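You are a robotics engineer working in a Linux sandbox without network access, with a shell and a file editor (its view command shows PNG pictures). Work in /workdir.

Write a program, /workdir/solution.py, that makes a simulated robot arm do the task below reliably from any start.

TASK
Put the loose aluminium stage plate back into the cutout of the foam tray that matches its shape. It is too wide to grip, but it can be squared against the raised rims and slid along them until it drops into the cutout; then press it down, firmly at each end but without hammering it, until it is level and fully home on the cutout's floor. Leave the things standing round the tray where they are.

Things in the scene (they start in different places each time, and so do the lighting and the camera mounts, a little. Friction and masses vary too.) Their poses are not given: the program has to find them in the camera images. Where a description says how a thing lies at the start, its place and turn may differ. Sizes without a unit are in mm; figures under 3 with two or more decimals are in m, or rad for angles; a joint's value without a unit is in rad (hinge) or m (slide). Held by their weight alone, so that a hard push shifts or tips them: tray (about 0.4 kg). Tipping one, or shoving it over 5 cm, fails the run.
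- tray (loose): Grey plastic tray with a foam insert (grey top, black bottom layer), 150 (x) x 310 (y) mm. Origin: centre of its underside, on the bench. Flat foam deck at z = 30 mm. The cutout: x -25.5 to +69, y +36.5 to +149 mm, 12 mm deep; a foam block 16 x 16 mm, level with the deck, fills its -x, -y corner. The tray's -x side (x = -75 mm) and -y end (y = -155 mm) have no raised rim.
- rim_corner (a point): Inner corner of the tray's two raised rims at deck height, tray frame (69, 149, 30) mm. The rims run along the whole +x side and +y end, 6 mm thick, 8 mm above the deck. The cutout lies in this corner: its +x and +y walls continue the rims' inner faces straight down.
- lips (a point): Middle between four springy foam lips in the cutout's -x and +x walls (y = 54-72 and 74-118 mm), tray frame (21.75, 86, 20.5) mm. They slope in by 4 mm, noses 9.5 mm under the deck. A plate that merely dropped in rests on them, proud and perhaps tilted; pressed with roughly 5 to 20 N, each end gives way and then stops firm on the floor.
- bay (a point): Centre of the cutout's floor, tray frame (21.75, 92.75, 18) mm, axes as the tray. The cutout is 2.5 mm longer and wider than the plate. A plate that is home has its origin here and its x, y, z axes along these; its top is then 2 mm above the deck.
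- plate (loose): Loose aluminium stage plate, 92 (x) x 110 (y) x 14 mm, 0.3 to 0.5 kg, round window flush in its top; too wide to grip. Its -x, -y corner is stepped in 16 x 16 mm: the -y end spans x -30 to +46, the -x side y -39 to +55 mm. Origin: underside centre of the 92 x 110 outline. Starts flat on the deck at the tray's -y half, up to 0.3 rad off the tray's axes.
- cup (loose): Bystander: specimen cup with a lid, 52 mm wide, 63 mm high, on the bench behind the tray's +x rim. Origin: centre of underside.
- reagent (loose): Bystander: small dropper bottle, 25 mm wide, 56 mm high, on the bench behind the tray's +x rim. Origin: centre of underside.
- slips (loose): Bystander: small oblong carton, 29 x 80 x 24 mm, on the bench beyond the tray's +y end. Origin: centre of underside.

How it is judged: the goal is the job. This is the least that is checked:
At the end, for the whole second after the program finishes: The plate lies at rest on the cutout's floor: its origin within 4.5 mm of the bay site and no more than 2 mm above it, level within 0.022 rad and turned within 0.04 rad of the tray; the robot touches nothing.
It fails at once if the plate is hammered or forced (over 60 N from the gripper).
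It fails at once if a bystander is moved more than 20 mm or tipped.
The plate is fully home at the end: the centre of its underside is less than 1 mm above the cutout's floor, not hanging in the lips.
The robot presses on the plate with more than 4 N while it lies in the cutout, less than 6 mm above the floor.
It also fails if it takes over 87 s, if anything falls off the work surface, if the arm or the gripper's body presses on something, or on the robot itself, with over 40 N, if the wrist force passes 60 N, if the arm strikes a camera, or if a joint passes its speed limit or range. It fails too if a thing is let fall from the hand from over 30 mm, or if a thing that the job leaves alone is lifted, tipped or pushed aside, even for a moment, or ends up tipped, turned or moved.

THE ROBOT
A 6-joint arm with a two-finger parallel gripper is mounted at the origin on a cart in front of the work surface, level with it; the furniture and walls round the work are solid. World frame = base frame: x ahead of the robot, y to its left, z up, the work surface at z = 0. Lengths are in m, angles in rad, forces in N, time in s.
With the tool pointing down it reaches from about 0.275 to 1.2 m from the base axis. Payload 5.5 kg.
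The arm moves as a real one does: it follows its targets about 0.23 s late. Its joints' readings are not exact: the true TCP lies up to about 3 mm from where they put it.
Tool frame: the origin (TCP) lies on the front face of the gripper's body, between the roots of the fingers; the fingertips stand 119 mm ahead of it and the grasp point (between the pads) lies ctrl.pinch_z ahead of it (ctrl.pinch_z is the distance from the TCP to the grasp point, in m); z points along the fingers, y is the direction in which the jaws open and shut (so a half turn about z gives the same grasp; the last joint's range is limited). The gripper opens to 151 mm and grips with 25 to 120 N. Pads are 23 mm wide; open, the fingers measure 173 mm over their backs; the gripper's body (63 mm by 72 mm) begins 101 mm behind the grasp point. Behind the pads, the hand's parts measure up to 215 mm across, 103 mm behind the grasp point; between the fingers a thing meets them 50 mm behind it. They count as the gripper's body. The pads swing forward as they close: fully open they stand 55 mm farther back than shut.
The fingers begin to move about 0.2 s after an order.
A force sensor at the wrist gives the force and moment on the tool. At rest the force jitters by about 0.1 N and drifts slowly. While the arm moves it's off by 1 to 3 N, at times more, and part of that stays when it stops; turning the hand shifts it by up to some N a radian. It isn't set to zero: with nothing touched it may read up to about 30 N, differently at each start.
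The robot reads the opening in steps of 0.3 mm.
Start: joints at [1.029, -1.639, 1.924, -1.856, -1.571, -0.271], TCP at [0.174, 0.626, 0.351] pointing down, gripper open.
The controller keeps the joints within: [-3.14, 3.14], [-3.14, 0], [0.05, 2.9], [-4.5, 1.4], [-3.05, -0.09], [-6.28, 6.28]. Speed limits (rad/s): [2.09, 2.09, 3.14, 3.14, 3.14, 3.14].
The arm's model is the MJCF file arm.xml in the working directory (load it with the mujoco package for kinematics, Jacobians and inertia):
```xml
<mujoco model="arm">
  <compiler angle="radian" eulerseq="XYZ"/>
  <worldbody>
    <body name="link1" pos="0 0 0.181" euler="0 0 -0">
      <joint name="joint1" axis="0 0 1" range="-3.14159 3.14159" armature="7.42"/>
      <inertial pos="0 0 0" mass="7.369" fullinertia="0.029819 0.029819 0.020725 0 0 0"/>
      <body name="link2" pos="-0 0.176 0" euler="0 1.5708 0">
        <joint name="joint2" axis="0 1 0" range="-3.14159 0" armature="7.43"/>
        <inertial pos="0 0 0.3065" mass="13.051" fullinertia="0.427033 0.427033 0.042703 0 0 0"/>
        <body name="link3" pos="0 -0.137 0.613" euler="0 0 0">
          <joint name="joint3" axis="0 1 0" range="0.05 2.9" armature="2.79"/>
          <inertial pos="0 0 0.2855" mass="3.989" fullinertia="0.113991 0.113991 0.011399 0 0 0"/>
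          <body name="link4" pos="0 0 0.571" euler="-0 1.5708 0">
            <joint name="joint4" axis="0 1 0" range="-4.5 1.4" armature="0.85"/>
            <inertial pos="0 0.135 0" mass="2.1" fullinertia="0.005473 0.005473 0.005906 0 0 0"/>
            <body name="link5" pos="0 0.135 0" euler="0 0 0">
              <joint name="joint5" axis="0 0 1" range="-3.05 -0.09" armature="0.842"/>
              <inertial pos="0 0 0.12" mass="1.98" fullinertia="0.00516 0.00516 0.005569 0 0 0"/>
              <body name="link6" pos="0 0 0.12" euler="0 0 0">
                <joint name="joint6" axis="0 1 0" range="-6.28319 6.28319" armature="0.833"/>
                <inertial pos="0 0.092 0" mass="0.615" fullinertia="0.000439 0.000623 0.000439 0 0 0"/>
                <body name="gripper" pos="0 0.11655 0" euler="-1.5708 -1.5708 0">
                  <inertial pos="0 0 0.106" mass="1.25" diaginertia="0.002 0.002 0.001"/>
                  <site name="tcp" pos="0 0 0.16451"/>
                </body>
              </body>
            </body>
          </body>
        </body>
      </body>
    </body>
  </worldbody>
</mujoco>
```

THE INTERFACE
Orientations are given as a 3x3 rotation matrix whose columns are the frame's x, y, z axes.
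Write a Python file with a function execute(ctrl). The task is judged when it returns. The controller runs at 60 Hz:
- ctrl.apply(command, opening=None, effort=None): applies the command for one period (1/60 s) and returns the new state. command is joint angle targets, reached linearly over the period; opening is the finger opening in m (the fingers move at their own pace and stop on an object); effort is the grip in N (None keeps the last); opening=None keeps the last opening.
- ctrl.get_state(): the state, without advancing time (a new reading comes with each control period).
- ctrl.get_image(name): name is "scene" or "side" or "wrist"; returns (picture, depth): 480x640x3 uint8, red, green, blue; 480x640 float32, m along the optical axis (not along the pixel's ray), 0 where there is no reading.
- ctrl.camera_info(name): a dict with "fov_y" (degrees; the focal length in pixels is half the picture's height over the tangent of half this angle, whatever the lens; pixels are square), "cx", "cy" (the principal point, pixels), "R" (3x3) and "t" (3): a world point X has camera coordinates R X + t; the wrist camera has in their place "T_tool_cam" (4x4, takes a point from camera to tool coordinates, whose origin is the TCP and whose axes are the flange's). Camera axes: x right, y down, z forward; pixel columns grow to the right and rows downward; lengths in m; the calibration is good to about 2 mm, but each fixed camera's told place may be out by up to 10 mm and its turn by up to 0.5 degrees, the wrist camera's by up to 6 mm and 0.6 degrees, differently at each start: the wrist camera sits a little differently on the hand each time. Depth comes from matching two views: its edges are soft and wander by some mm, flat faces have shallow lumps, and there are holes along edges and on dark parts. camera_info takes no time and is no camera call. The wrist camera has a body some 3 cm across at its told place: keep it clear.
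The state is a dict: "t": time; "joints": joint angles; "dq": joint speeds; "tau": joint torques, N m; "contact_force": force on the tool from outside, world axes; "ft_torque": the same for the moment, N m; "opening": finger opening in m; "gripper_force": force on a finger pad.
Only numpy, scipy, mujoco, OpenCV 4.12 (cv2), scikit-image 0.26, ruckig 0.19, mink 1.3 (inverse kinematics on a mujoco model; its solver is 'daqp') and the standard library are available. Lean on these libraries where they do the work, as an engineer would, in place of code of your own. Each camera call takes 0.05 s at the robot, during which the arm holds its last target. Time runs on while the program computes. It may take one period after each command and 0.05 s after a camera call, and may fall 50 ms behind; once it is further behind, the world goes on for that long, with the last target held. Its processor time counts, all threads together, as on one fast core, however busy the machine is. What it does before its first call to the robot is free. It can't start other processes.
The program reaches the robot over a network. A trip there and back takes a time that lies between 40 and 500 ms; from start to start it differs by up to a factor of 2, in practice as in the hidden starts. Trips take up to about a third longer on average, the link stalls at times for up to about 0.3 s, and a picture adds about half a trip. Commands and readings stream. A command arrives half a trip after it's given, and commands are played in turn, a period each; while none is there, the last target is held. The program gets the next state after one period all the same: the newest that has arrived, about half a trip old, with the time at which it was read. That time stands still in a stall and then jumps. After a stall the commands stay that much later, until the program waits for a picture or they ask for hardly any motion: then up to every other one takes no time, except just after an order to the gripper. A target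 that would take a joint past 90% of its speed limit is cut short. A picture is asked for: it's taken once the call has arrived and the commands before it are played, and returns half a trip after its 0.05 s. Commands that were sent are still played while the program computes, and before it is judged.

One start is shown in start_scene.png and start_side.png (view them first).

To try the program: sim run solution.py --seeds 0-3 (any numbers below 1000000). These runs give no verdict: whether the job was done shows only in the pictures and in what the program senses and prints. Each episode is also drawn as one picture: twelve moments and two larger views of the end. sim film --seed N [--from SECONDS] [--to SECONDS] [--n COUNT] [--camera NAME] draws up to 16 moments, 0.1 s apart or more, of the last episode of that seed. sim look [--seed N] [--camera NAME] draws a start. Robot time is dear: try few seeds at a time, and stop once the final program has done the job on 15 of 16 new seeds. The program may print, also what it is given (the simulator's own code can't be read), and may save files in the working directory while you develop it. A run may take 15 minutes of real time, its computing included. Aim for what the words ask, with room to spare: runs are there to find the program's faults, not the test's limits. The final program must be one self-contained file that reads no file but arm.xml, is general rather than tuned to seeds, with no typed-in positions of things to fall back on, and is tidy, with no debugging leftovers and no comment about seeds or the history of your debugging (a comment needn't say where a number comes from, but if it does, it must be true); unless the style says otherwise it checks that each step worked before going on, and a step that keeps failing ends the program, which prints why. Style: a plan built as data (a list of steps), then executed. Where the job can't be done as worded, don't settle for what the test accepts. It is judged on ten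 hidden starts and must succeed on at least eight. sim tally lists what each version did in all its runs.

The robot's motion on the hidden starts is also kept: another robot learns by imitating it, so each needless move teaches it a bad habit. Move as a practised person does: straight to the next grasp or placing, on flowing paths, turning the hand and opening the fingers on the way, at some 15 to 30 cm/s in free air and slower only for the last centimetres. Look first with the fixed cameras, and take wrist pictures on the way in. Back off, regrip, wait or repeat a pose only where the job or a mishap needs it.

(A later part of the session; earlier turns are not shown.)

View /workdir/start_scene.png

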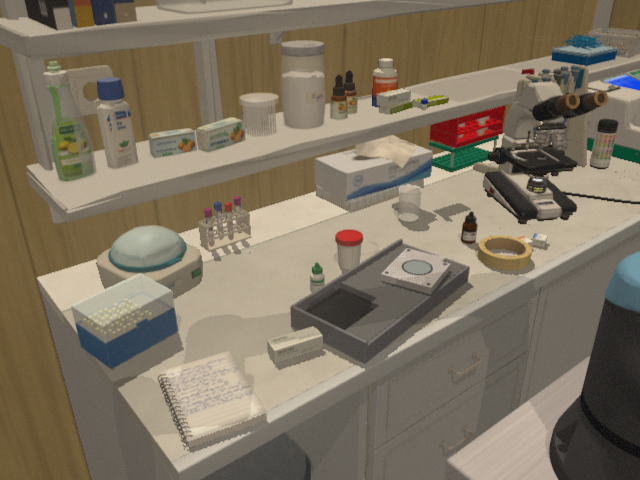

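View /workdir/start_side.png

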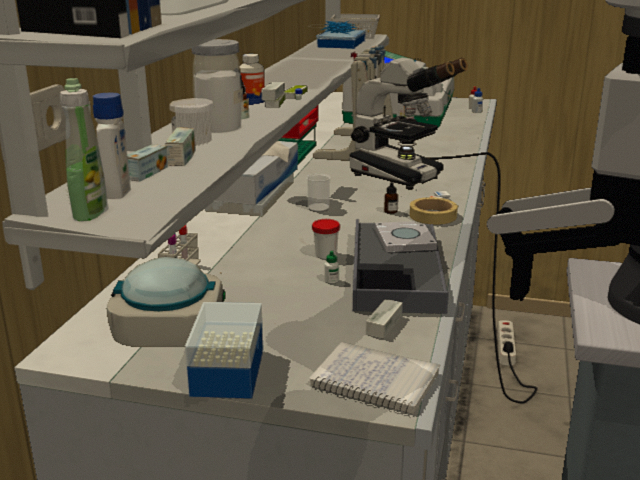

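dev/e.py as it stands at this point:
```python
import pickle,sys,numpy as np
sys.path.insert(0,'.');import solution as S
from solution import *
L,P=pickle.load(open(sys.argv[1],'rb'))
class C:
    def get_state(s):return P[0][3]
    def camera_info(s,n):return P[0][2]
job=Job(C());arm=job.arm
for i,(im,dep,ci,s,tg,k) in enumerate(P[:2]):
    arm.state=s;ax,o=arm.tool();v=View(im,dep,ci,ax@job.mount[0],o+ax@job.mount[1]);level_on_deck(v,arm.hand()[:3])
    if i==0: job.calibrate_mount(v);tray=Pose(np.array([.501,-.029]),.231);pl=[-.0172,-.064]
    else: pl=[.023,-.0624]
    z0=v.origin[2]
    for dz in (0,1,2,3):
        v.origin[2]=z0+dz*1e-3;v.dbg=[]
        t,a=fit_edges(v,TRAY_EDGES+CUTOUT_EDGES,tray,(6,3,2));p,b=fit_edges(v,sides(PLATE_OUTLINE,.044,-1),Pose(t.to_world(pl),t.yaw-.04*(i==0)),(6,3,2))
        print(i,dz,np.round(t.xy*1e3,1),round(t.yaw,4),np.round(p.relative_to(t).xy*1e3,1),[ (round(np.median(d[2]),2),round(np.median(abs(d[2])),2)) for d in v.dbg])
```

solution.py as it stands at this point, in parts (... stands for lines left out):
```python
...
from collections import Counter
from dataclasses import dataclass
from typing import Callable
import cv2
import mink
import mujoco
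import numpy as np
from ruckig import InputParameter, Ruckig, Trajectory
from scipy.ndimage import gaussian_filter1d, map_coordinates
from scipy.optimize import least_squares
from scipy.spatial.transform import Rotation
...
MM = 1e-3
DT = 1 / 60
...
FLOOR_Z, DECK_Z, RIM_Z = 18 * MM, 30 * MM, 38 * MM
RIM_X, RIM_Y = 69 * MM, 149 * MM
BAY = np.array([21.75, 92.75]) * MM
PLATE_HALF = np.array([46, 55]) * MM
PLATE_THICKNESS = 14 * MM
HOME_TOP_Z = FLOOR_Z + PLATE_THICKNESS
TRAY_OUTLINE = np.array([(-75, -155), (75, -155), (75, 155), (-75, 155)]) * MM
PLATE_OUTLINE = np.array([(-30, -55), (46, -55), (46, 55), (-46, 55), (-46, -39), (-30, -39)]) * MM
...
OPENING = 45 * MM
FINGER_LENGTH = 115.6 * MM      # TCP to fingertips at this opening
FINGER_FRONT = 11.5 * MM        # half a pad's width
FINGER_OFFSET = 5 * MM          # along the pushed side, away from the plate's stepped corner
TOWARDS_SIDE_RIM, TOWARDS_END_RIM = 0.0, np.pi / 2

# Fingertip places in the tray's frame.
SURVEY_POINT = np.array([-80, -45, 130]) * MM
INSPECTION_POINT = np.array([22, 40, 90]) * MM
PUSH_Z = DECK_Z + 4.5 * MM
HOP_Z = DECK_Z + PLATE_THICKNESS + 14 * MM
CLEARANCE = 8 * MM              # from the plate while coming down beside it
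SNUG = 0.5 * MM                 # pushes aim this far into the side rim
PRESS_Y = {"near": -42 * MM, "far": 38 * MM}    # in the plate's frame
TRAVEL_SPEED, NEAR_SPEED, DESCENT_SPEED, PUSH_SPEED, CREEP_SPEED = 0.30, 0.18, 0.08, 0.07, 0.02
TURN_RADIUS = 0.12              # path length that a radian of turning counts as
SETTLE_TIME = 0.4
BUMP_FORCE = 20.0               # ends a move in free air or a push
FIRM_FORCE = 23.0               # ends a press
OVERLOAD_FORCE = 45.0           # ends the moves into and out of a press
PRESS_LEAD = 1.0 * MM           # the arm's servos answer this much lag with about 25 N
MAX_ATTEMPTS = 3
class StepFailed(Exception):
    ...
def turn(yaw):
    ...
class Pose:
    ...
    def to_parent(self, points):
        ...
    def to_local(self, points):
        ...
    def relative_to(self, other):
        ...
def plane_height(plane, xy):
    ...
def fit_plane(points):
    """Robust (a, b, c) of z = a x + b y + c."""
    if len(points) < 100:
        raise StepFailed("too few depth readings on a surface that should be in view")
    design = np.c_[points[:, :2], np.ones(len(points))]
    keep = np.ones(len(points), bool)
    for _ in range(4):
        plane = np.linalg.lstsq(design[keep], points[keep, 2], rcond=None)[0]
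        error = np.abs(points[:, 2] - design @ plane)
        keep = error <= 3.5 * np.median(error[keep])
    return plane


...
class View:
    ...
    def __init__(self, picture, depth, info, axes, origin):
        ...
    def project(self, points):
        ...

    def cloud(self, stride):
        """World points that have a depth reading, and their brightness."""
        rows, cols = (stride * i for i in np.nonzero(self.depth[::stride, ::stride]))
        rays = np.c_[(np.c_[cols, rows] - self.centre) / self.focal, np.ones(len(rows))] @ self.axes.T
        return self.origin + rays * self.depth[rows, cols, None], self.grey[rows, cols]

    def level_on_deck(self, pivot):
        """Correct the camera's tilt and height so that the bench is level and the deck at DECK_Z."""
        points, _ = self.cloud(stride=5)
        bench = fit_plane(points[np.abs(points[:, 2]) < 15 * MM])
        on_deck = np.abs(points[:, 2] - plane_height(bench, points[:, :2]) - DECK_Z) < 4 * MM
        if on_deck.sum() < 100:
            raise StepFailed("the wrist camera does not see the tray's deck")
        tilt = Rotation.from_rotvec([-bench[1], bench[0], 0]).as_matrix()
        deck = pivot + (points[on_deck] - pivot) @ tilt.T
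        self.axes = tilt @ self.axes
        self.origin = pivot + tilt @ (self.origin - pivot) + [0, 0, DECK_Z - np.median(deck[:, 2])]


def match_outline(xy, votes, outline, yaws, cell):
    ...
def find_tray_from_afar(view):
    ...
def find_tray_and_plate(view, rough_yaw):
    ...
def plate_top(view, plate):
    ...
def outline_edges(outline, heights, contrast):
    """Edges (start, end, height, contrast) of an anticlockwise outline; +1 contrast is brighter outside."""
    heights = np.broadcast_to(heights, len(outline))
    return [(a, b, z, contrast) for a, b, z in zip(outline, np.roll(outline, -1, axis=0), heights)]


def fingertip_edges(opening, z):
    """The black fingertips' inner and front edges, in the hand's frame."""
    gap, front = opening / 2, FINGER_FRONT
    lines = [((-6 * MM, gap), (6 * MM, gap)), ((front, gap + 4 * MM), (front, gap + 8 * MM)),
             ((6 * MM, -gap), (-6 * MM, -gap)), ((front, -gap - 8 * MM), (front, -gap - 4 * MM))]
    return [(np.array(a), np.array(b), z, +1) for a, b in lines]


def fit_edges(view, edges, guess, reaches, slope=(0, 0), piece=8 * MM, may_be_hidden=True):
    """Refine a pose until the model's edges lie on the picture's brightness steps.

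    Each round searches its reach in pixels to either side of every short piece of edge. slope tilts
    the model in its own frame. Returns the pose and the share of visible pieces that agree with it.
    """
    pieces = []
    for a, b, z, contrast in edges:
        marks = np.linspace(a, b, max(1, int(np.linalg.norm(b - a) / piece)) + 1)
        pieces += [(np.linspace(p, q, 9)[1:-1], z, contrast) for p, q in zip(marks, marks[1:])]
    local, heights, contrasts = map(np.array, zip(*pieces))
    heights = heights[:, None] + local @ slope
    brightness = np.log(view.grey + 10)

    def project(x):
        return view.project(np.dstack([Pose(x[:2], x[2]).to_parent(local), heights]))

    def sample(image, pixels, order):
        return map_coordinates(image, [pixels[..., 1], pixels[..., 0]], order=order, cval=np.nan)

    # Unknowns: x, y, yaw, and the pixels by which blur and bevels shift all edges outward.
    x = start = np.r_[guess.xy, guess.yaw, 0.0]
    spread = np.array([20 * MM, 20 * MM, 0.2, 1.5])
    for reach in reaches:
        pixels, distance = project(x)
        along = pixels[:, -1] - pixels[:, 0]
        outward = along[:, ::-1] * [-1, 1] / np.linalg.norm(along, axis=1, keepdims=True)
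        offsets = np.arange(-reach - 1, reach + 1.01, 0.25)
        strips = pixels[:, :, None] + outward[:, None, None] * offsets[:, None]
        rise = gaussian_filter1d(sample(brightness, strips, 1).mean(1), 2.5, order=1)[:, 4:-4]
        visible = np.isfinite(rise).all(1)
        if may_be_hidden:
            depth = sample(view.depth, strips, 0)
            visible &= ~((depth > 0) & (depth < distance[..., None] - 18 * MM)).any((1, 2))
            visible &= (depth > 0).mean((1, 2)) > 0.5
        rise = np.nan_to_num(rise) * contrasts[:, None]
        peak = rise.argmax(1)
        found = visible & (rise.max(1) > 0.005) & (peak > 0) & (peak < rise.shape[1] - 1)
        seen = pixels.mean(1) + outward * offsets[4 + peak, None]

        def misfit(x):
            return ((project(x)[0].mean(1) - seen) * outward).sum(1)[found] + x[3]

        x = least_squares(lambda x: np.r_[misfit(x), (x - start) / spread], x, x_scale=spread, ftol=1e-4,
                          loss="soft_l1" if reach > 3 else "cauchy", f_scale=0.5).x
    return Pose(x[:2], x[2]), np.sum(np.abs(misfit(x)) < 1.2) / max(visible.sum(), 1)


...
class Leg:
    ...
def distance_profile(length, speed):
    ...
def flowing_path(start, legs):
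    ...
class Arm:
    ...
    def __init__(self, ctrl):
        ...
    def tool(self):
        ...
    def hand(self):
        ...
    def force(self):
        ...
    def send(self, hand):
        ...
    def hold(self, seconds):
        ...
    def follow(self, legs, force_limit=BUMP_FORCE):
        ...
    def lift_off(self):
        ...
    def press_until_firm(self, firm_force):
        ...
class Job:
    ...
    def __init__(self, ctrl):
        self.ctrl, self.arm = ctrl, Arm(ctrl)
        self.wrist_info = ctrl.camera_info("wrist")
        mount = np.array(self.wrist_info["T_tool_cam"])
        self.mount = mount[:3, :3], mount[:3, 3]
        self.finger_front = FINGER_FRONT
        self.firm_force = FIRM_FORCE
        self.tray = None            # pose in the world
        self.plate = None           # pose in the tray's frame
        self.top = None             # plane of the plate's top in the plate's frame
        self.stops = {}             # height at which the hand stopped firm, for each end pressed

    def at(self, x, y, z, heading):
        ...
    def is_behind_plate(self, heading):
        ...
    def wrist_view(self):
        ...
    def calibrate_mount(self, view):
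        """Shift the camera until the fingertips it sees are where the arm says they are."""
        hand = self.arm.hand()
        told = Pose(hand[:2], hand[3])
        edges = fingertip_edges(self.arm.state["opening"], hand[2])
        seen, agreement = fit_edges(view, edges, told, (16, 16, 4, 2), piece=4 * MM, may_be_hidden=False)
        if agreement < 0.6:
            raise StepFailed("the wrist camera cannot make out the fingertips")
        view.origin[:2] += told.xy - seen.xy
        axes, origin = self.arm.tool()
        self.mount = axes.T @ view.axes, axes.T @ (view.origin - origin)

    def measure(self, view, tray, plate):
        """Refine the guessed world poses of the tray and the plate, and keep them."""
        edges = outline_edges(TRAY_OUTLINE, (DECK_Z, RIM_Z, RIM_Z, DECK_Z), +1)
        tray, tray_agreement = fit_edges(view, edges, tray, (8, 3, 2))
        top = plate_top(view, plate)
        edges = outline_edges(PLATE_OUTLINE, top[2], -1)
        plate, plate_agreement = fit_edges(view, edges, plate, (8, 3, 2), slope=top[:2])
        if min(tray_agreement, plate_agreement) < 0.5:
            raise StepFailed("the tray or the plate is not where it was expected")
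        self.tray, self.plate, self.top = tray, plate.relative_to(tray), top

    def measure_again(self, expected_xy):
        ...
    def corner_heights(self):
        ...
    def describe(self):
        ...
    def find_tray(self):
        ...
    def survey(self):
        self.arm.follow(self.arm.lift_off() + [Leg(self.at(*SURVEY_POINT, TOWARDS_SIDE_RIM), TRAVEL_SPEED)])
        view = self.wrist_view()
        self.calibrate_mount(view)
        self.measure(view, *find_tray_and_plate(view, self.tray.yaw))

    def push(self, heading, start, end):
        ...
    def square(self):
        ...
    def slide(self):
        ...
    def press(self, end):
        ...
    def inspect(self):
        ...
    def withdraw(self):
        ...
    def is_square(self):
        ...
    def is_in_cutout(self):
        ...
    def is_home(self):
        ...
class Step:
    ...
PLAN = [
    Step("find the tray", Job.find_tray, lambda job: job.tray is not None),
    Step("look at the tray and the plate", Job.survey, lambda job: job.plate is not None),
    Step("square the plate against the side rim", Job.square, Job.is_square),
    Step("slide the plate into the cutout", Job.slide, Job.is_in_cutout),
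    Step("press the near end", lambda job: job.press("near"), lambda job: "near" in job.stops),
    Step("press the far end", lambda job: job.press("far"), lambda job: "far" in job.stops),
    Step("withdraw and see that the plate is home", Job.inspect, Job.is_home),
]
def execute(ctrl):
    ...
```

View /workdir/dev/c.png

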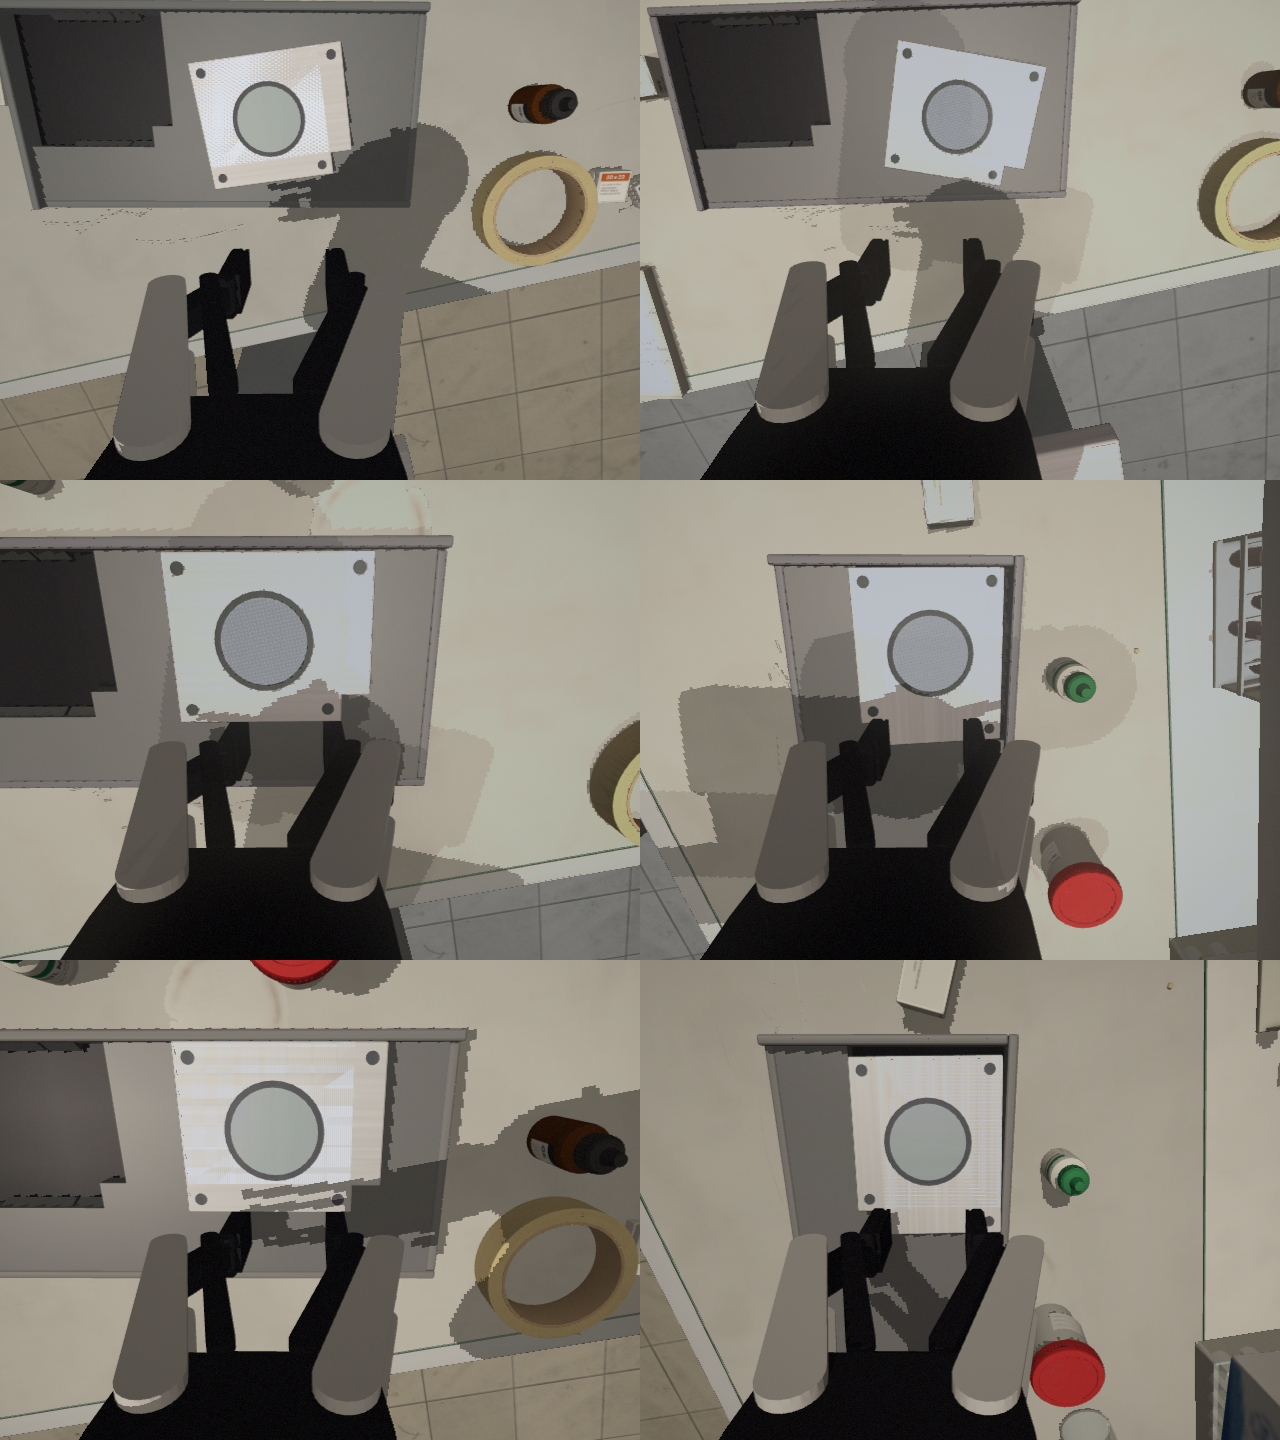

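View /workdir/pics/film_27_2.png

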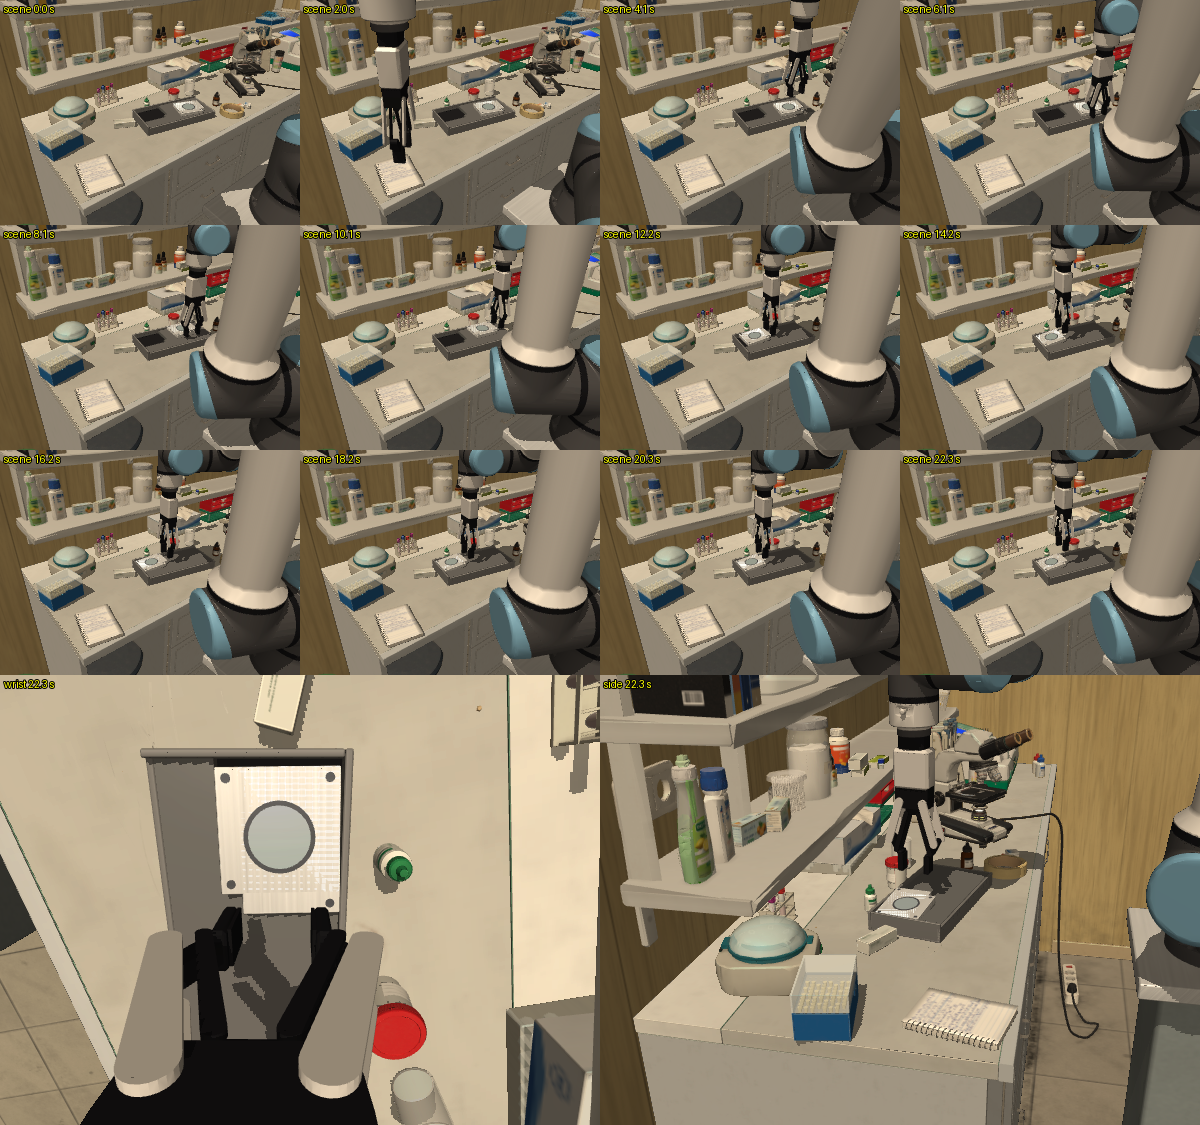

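```bash
cd /workdir; cat > dev/e.py <<'E'
import pickle,sys,numpy as np
sys.path.insert(0,'.');import solution as S
from solution import *
np.set_printoptions(suppress=True,linewidth=200)
out=[]
for f in sys.argv[1:]:
  L,P=pickle.load(open(f'dev/run_{f}.pkl','rb'))
  class C:
    def get_state(s):return P[0][3]
    def camera_info(s,n):return P[0][2]
  job=Job(C());arm=job.arm;print(f,P[0][2]['fov_y'],P[0][2]['cx'],P[0][2]['cy'],job.mount[1])
  for i,(im,dep,ci,s,tg,k) in enumerate(P[:2]):
    arm.state=s;ax,o=arm.tool();v=View(im,dep,ci,ax@job.mount[0],o+ax@job.mount[1])
    pts,_=v.cloud(5);print(' bench',fit_plane(pts[abs(pts[:,2])<.015])*1e3,end=' ');z0=v.origin[2]
    v.level_on_deck(arm.hand()[:3]);print('dz',v.origin[2]-z0,'err',(arm.hand()-tg)*1e3)
    pts,_=v.cloud(1);Z=np.zeros((480,640));Z[dep>0]=pts[:,2]
    out.append(cv2.applyColorMap(np.clip((Z+.008)/.06*255,0,255).astype(np.uint8),cv2.COLORMAP_TURBO))
    for z in(0,.03,.044):print('  ',z,fit_plane(pts[abs(pts[:,2]-z)<.004]-np.r_[tg[:2],0])*1e3)
cv2.imwrite('dev/d.png',np.vstack([np.hstack(out[i:i+2]) for i in range(0,len(out),2)]))
E
python dev/e.py 20544 24992 14816
```

View /workdir/dev/d.png

```text
20544 63.029707646126006 313.339877306279 240.441990374532 [ 0.08780037  0.01640128 -0.10395478]
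 bench [-1.47031847 10.55915319  1.75158118] dz -0.0009344241642686435 err [-0.08576642  0.19263605  0.01477586  0.39512164]
   0 [-0.07898141  0.11387858 -1.43839648]
   0.03 [ 3.75189961 -0.03451121 29.74499065]
   0.044 [ 2.65901073 -0.58759719 43.84911854]
 bench [-1.89634765 10.63021583  2.0275427 ] dz -0.000989831415130149 err [ 0.02361769 -0.00515056  0.03834668  0.00339108]
   0 [ 0.19267704 -0.014553   -1.43121661]
   0.03 [ 3.78322341 -0.12260428 29.78791146]
   0.044 [ 3.05345931 -0.55745845 43.84898222]
24992 63.029707646126006 313.339877306279 240.441990374532 [ 0.08780265  0.01639705 -0.10395778]
 bench [ 23.87845287  15.88267968 -16.38847488] dz 0.0062659102769321295 err [-0.21299907  0.37827624  0.02774323  0.8699014 ]
   0 [-24.99725578  -9.48064206  -0.78258129]
   0.03 [-10.61157009  -4.28260739  29.43500716]
   0.044 [-25.29232694  -9.98196564  44.71526903]
 bench [-2.66114729  5.21496515 -6.16705531] dz 0.006734558267746271 err [-0.13009722  0.03629681 -0.02366716  0.00981418]
   0 [-0.08621465  0.03502036 -1.47252229]
   0.03 [ 0.56379638  0.14074969 30.00989046]
   0.044 [ 0.76933659  0.32579726 44.1333621 ]
14816 63.029707646126006 313.339877306279 240.441990374532 [ 0.08779581  0.01639546 -0.1039626 ]
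 bench [-1.05109175 -3.08901026  0.19714227] dz -0.0011309492540338972 err [-0.0009646   0.08387523  0.04541314  0.1603837 ]
   0 [-0.1458448  -0.02165969 -1.06833405]
   0.03 [ 1.72410116 -0.39196154 29.91658488]
   0.044 [ 1.2023787   0.39925134 43.89536903]
 bench [-1.10490014 -2.66239193 -0.3638643 ] dz -0.00044004610554621015 err [-0.32270375  0.05601214 -0.05785534  0.04357218]
   0 [ 0.08396007 -0.06370596 -0.95275697]
   0.03 [ 1.34804293 -0.5295288  30.07174898]
   0.044 [ 0.15625869  0.75101406 44.0874685 ]
```

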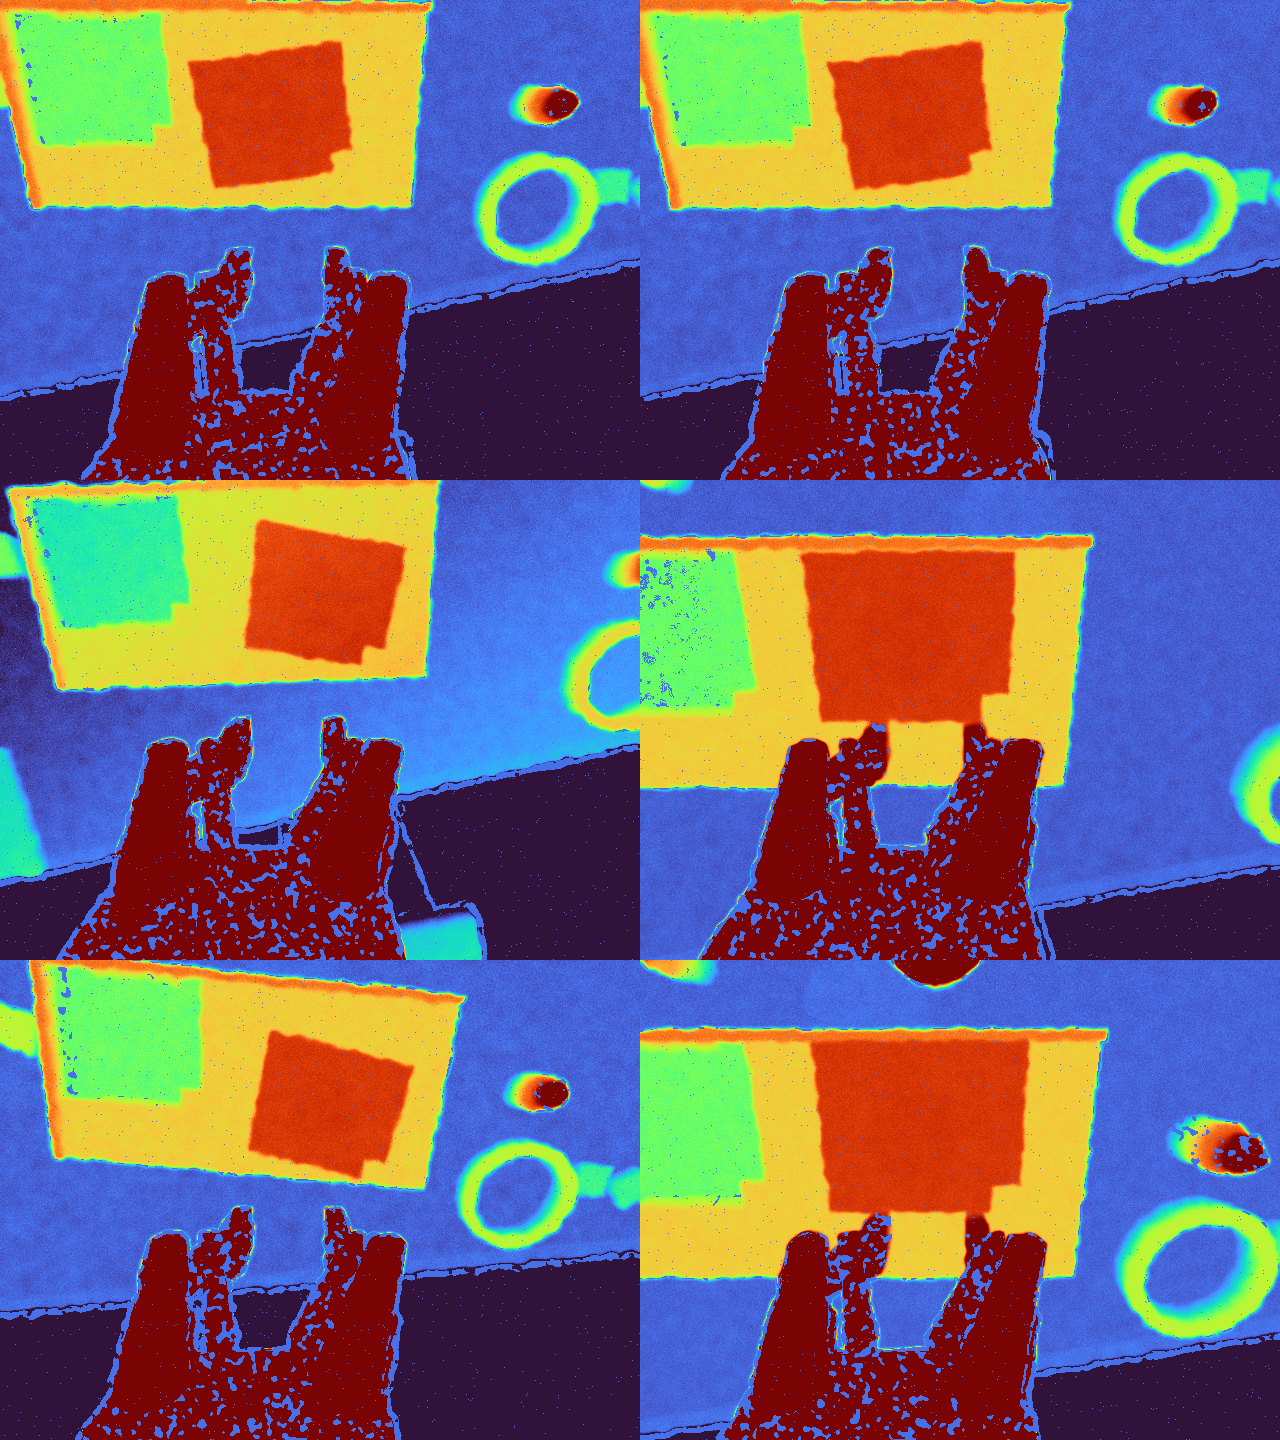

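```bash
cd /workdir; python - <<'E'
s=open('solution.py').read()
def rep(a,b):
    global s
    assert s.count(a)==1,a
    s=s.replace(a,b)
rep('''    keep = np.ones(len(points), bool)
    for _ in range(4):
        plane = np.linalg.lstsq(design[keep], points[keep, 2], rcond=None)[0]
        error = np.abs(points[:, 2] - design @ plane)
        keep = error <= 3.5 * np.median(error[keep])
''','''    plane = np.array([0.0, 0.0, np.median(points[:, 2])])
    for _ in range(5):
        error = np.abs(points[:, 2] - design @ plane)
        keep = error <= 3 * np.median(error)
        plane = np.linalg.lstsq(design[keep], points[keep, 2], rcond=None)[0]
''')
rep("[-80, -45, 130]","[-60, -35, 170]")
rep('''        view = self.wrist_view()
        self.calibrate_mount(view)
        self.measure(view, *find_tray_and_plate(view, self.tray.yaw))
''','''        view = self.wrist_view()
        self.tray, plate = find_tray_and_plate(view, self.tray.yaw)
        shift = self.calibrate_mount(view)
        self.measure(view, Pose(self.tray.xy + shift, self.tray.yaw), Pose(plate.xy + shift, plate.yaw))
''')
rep('''where the arm says they are."""''','''where the arm says they are; returns the shift."""''')
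rep('''axes.T @ (view.origin - origin)
''','''axes.T @ (view.origin - origin)
        return told.xy - seen.xy
''')
rep('''        self.tray, self.plate, self.top = tray, plate.relative_to(tray), top
''','''        underside = Pose(plate.to_parent(top[:2] * PLATE_THICKNESS), plate.yaw)
        self.tray, self.plate, self.top = tray, underside.relative_to(tray), top
''')
rep("# pose in the tray's frame\n","# pose of its underside in the tray's frame\n")
open('solution.py','w').write(s)
E
cat > dev/e.py <<'E'
import pickle,sys,numpy as np,time
sys.path.insert(0,'.');import solution as S
from solution import *
np.set_printoptions(suppress=True,linewidth=200)
_fit=S.fit_edges
def fit(view, edges, guess, *a, **k):
    p, g = _fit(view, edges, guess, *a, **k); r = p.relative_to(guess)
    print('      fit', len(edges), np.round(r.xy*1e3, 1), round(r.yaw, 4), round(g, 2))
    for a_,b,z,c in edges:
        for pp,col in((guess,(0,0,255)),(p,(0,255,0))):
            px,_=view.project(np.c_[pp.to_parent([a_,b]),z+np.array([a_,b])@k.get('slope',(0,0))]);cv2.line(out[-1],*[tuple(np.int32((q*2+.5)*16)) for q in px],col,1,cv2.LINE_AA,4)
    return p, g
S.fit_edges=fit
out=[]
for f in sys.argv[1:]:
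  f,idx=f.split(':');L,P=pickle.load(open(f'dev/run_{f}.pkl','rb'))
  class C:
    i=0
    def get_state(s):return P[s.i][3]
    def camera_info(s,n):return P[0][2]
    def get_image(s,n):out.append(cv2.resize(P[s.i][0][:,:,::-1],None,fx=2,fy=2)[:640]);return P[s.i][:2]
  c=C();job=Job(c);arm=job.arm;arm.follow=lambda *a:0;arm.hold=lambda *a:0;print(f)
  job.tray=Pose(np.zeros(2),P[0][4][3])
  for i in map(int,idx):
    c.i=i;tg=arm.target=P[i][4]
    try:
        if tg[2]>.12: job.survey()
        elif tg[2]<.04: job.measure_again([.023,job.plate.xy[1]])
        else: job.measure_again(BAY)
    except StepFailed as e:print(e)
    print(i,job.describe())
cv2.imwrite('dev/d.png',np.vstack(out[:2]))
E
python dev/e.py 20544:0 24992:014 14816:0123 44192:0123 224:0123
```

View /workdir/dev/d.png

```text
20544
      fit 4 [-3.6 -0.7] 0.0054 1.0
      fit 4 [-2.9  1.3] 0.0012 0.12
      fit 6 [-0.1 -0.7] -0.0055 0.94
the tray or the plate is not where it was expected
0 plate not measured
24992
      fit 4 [-0.2  0.8] 0.0079 1.0
      fit 4 [-5.5  0.2] -0.0073 0.57
      fit 6 [ 0.1 -0.5] -0.023 1.0
0 tray at [559.9   3.7] mm, -0.207 rad; plate on it at (-2.1, -68.1) mm, -0.196 rad, 12.0 to 12.5 mm above home
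      fit 4 [0.8 0. ] -0.0077 0.05
      fit 6 [ 3.9 -1.1] -0.0018 0.58
the tray or the plate is not where it was expected
1 tray at [559.9   3.7] mm, -0.207 rad; plate on it at (-2.1, -68.1) mm, -0.196 rad, 12.0 to 12.5 mm above home
      fit 4 [0.3 1.1] -0.0011 0.4
      fit 6 [3.1 1.7] 0.0125 1.0
the tray or the plate is not where it was expected
4 tray at [559.9   3.7] mm, -0.207 rad; plate on it at (-2.1, -68.1) mm, -0.196 rad, 12.0 to 12.5 mm above home
14816
      fit 4 [-4.  -0.9] -0.0007 1.0
      fit 4 [ 1.9 -2.4] -0.0109 0.76
      fit 6 [2.1 0.1] -0.0152 1.0
0 tray at [537.9 -88.7] mm, -0.211 rad; plate on it at (-14.1, -63.4) mm, -0.144 rad, 11.9 to 12.1 mm above home
      fit 4 [ 0.9 -2.4] 0.002 0.85
      fit 6 [0.5 6.3] -0.0018 0.79
1 tray at [538.2 -91.2] mm, -0.209 rad; plate on it at (22.5, -54.7) mm, -0.004 rad, 12.0 to 12.3 mm above home
      fit 4 [-0.2 -0.6] 0.0001 0.96
      fit 6 [-0.3  1. ] 0.0135 0.85
2 tray at [537.8 -91.7] mm, -0.209 rad; plate on it at (21.4, 92.8) mm, 0.013 rad, 0.2 to 14.6 mm above home
      fit 4 [ 0.  -0.1] -0.0003 0.98
      fit 6 [0.1 1.4] 0.0133 0.85
3 tray at [537.8 -91.8] mm, -0.209 rad; plate on it at (21.4, 92.7) mm, 0.014 rad, 0.3 to 14.6 mm above home
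44192
      fit 4 [-0.2  0.8] -0.0 1.0
      fit 4 [-0.6  0.8] -0.0017 0.96
      fit 6 [0.1 0.6] 0.0138 1.0
0 tray at [476.5 -70. ] mm, 0.038 rad; plate on it at (-18.4, -65.4) mm, -0.205 rad, 11.9 to 12.2 mm above home
      fit 4 [1.  0.8] 0.0041 1.0
      fit 6 [0.9 0.5] 0.0002 0.54
1 tray at [477.5 -69.1] mm, 0.042 rad; plate on it at (22.7, -65.8) mm, -0.004 rad, 12.1 to 12.5 mm above home
      fit 4 [-0.4  0.6] 0.0005 1.0
      fit 6 [-1.3  0.2] 0.0003 1.0
2 tray at [477.  -68.5] mm, 0.043 rad; plate on it at (20.4, 92.0) mm, -0.000 rad, 2.9 to 8.8 mm above home
      fit 4 [ 0.5 -0.5] 0.0006 1.0
      fit 6 [ 0.2 -1.1] 0.0006 1.0
3 tray at [477.5 -69. ] mm, 0.043 rad; plate on it at (21.6, 92.2) mm, -0.000 rad, -0.4 to -0.2 mm above home
224
      fit 4 [-2.9  4.8] 0.0017 1.0
      fit 4 [-3.9  0. ] 0.0127 0.6
      fit 6 [0.5 1.4] -0.0151 1.0
0 tray at [495.9 -30.6] mm, 0.233 rad; plate on it at (-11.7, -63.1) mm, -0.048 rad, 12.0 to 12.5 mm above home
      fit 4 [2.2 0.8] 0.0049 0.38
      fit 6 [-1.2  2.9] 0.0037 0.49
the tray or the plate is not where it was expected
1 tray at [495.9 -30.6] mm, 0.233 rad; plate on it at (-11.7, -63.1) mm, -0.048 rad, 12.0 to 12.5 mm above home
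      fit 4 [1.4 2.1] 0.0064 0.7
      fit 6 [5.5 2. ] 0.0047 1.0
2 tray at [496.7 -28.2] mm, 0.239 rad; plate on it at (25.9, 91.7) mm, -0.002 rad, 0.3 to 8.6 mm above home
      fit 4 [ 0.5 -1.5] 0.0002 0.68
      fit 6 [ 6.2 -3. ] -0.0053 1.0
3 tray at [497.6 -29.6] mm, 0.239 rad; plate on it at (27.5, 91.3) mm, -0.006 rad, -0.5 to -0.4 mm above home
```

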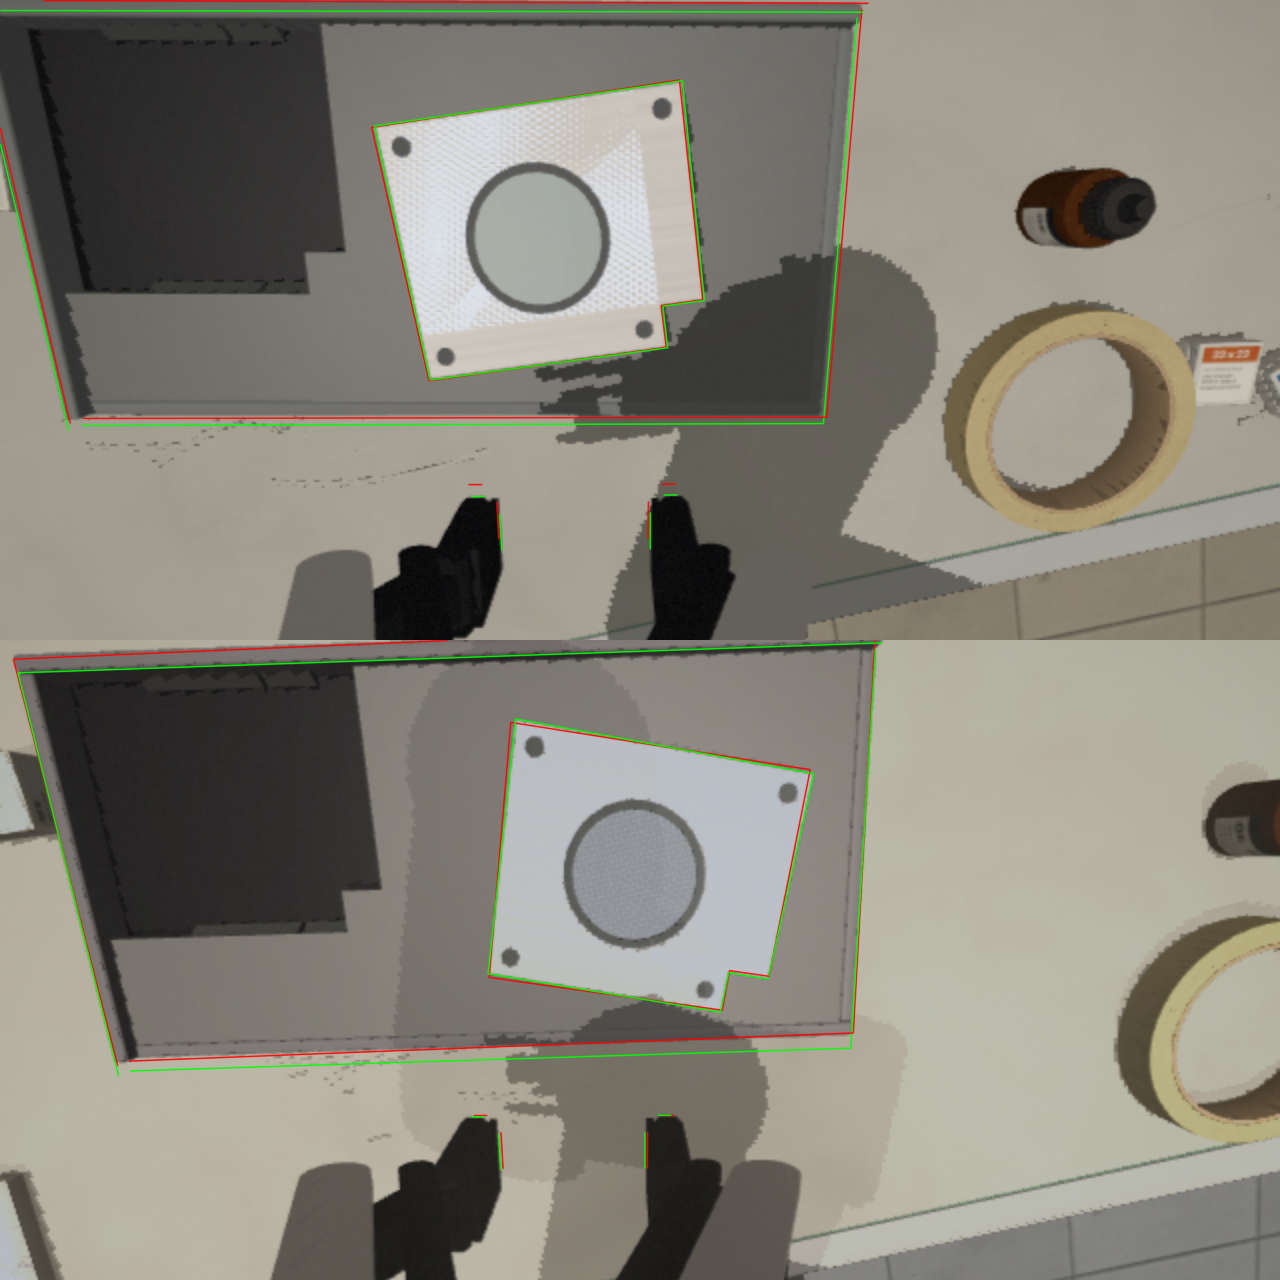

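```bash
cd /workdir; python - <<'E'
s=open('solution.py').read()
def rep(a,b):
    global s
    assert s.count(a)==1,a
    s=s.replace(a,b)
rep('''    def level_on_deck(self''','''    def brightness(self):
        """Logarithm of the brightness, in which an edge is as strong in shadow as in light."""
        return np.log(self.grey + 10)

    def relief(self):
        """Depth with its small holes filled, in units of the deck's height."""
        known = (self.depth > 0).astype(np.float32)
        total, count = (cv2.blur(image, (5, 5)) for image in (self.depth, known))
        return np.where(count > 0.1, total / np.maximum(count, 0.1), np.nan) / DECK_Z

    def level_on_deck(self''')
rep("def fit_edges(view, edges,","def fit_edges(view, image, edges,")
rep("lie on the picture's brightness steps.","lie on the steps in an image of the view.")
rep("    brightness = np.log(view.grey + 10)\n","")
rep("sample(brightness,","sample(image,")
rep('''    def sample(image, pixels, order):
        return map_coordinates(image,''','''    def sample(source, pixels, order):
        return map_coordinates(source,''')
rep("+1 contrast is brighter outside","contrast +1 rises outward")
rep('''fit_edges(view, edges, told, (16, 16, 4, 2), piece=4 * MM, may_be_hidden=False)''','''fit_edges(view, view.brightness(), edges, told, (16, 16, 4, 2),
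                                    piece=4 * MM, may_be_hidden=False)''')
rep('''        tray, tray_agreement = fit_edges(view, edges, tray, (8, 3, 2))
''','''        # Depth goes first: in the picture the rims' inner edges look just like their outer ones.
        tray, _ = fit_edges(view, view.relief(), edges, tray, (12, 5))
        tray, tray_agreement = fit_edges(view, view.brightness(), edges, tray, (3, 2))
''')
rep("fit_edges(view, edges, plate, (8, 3, 2),","fit_edges(view, view.brightness(), edges, plate, (10, 4, 2),")
open('solution.py','w').write(s)
E
sed -i 's/def fit(view, edges/def fit(view, image, edges/;s/_fit(view, edges/_fit(view, image, edges/;s/def fit_edges(view, edges/def fit_edges(view, image, edges/' dev/e.py dev/tail.py
python dev/e.py 44192:0123 20544:0 24992:014 14816:0123  224:0123
```

View /workdir/dev/d.png

```text
44192
      fit 4 [-0.2  0.8] -0.0 1.0
      fit 4 [-0.7  0.6] -0.0008 0.91
      fit 4 [0.1 0.2] -0.001 0.96
      fit 6 [0.1 0.6] 0.0138 1.0
0 tray at [476.5 -70. ] mm, 0.038 rad; plate on it at (-18.3, -65.4) mm, -0.204 rad, 11.9 to 12.2 mm above home
      fit 4 [0.9 0.8] 0.0044 0.79
      fit 4 [0.1 0. ] -0.0001 1.0
      fit 6 [0.9 0.6] 0.0003 0.52
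1 tray at [477.5 -69.1] mm, 0.043 rad; plate on it at (22.7, -65.8) mm, -0.004 rad, 12.1 to 12.5 mm above home
      fit 4 [-0.4  0.6] -0.0005 0.91
      fit 4 [-0.1  0.1] 0.0007 1.0
      fit 6 [-1.2  0.2] -0.0004 1.0
2 tray at [477.  -68.5] mm, 0.043 rad; plate on it at (20.4, 92.0) mm, -0.001 rad, 2.9 to 8.8 mm above home
      fit 4 [ 0.4 -0.4] 0.0011 0.87
      fit 4 [ 0.  -0.1] 0.0 1.0
      fit 6 [ 0.2 -1.1] 0.0009 1.0
3 tray at [477.5 -69. ] mm, 0.044 rad; plate on it at (21.6, 92.2) mm, -0.000 rad, -0.4 to -0.2 mm above home
20544
      fit 4 [-3.6 -0.7] 0.0054 1.0
      fit 4 [1.2 1.9] -0.0034 0.86
      fit 4 [-0.7 -0. ] 0.0017 0.99
      fit 6 [-0.  -0.7] -0.0053 0.94
0 tray at [557.6 -67.3] mm, -0.242 rad; plate on it at (-3.5, -43.9) mm, 0.136 rad, 12.0 to 12.3 mm above home
24992
      fit 4 [-0.2  0.8] 0.0079 1.0
      fit 4 [0.3 0. ] -0.0048 0.91
      fit 4 [0.  0.1] -0.0024 0.96
      fit 6 [ 0.1 -0.5] -0.0229 1.0
0 tray at [565.6   2.6] mm, -0.207 rad; plate on it at (-7.9, -68.2) mm, -0.196 rad, 12.0 to 12.5 mm above home
      fit 4 [-0.5  0.3] 0.0004 0.78
      fit 4 [0.  0.1] 0.0 1.0
      fit 6 [-1.8 -1.1] -0.0011 0.58
1 tray at [565.2   3.1] mm, -0.207 rad; plate on it at (21.6, -69.7) mm, -0.002 rad, 12.1 to 12.4 mm above home
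      fit 4 [0.1 0. ] 0.0002 0.89
      fit 4 [-0.1  0.3] -0.0011 1.0
      fit 6 [-2.2  1.2] 0.0129 0.98
4 tray at [565.3   3.5] mm, -0.208 rad; plate on it at (17.5, 93.3) mm, 0.014 rad, -0.6 to 14.2 mm above home
14816
      fit 4 [-4.  -0.9] -0.0007 1.0
      fit 4 [ 1.7 -1.9] -0.0106 0.8
      fit 4 [ 0.2 -0.6] -0.0003 0.77
      fit 6 [2.1 0.1] -0.0148 1.0
0 tray at [537.8 -88.7] mm, -0.211 rad; plate on it at (-14.1, -63.3) mm, -0.144 rad, 11.9 to 12.1 mm above home
      fit 4 [0.8 2.3] -0.0003 0.86
      fit 4 [0.  0.2] 0.0021 0.98
      fit 6 [ 0.5 -3.1] -0.001 0.5
1 tray at [539.1 -86.5] mm, -0.209 rad; plate on it at (22.6, -68.9) mm, -0.003 rad, 12.0 to 12.3 mm above home
      fit 4 [-0.1  0.2] 0.0031 0.88
      fit 4 [-0.1  0.1] -0.0024 0.94
      fit 6 [-0.3 -3.8] 0.0131 0.92
2 tray at [539.  -86.2] mm, -0.208 rad; plate on it at (21.3, 87.1) mm, 0.012 rad, -0.4 to 14.1 mm above home
      fit 4 [ 0.1 -0.2] 0.0032 0.83
      fit 4 [-0.1  0.1] -0.0032 0.96
      fit 6 [ 0.  -4.2] 0.0121 0.95
3 tray at [539.1 -86.3] mm, -0.208 rad; plate on it at (21.3, 87.0) mm, 0.012 rad, -0.4 to 14.1 mm above home
224
      fit 4 [-2.9  4.8] 0.0017 1.0
      fit 4 [ 1.4 -0.3] 0.0108 0.87
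      fit 4 [0.1 0.4] 0.0006 0.98
      fit 6 [0.5 1.4] -0.0151 1.0
0 tray at [501.1 -29.3] mm, 0.231 rad; plate on it at (-16.9, -63.2) mm, -0.046 rad, 12.0 to 12.5 mm above home
      fit 4 [1.1 1.3] 0.0046 0.9
      fit 4 [ 0.1 -0. ] 0.0012 1.0
      fit 6 [1.5 2.9] 0.0064 1.0
1 tray at [502.  -27.8] mm, 0.237 rad; plate on it at (22.9, -61.6) mm, 0.001 rad, 12.1 to 12.4 mm above home
      fit 4 [0.2 0.5] 0.002 0.89
      fit 4 [-0.   0.1] -0.0005 1.0
      fit 6 [-0.7  0.5] -0.0002 1.0
2 tray at [502.1 -27.2] mm, 0.239 rad; plate on it at (20.4, 91.9) mm, -0.002 rad, -0.1 to 8.4 mm above home
      fit 4 [ 0.9 -1.6] -0.0032 0.81
      fit 4 [-0.1  0.3] 0.0011 1.0
      fit 6 [ 0.8 -2.7] -0.0051 1.0
3 tray at [503.2 -28.2] mm, 0.236 rad; plate on it at (21.5, 91.4) mm, -0.003 rad, -0.5 to -0.3 mm above home
```

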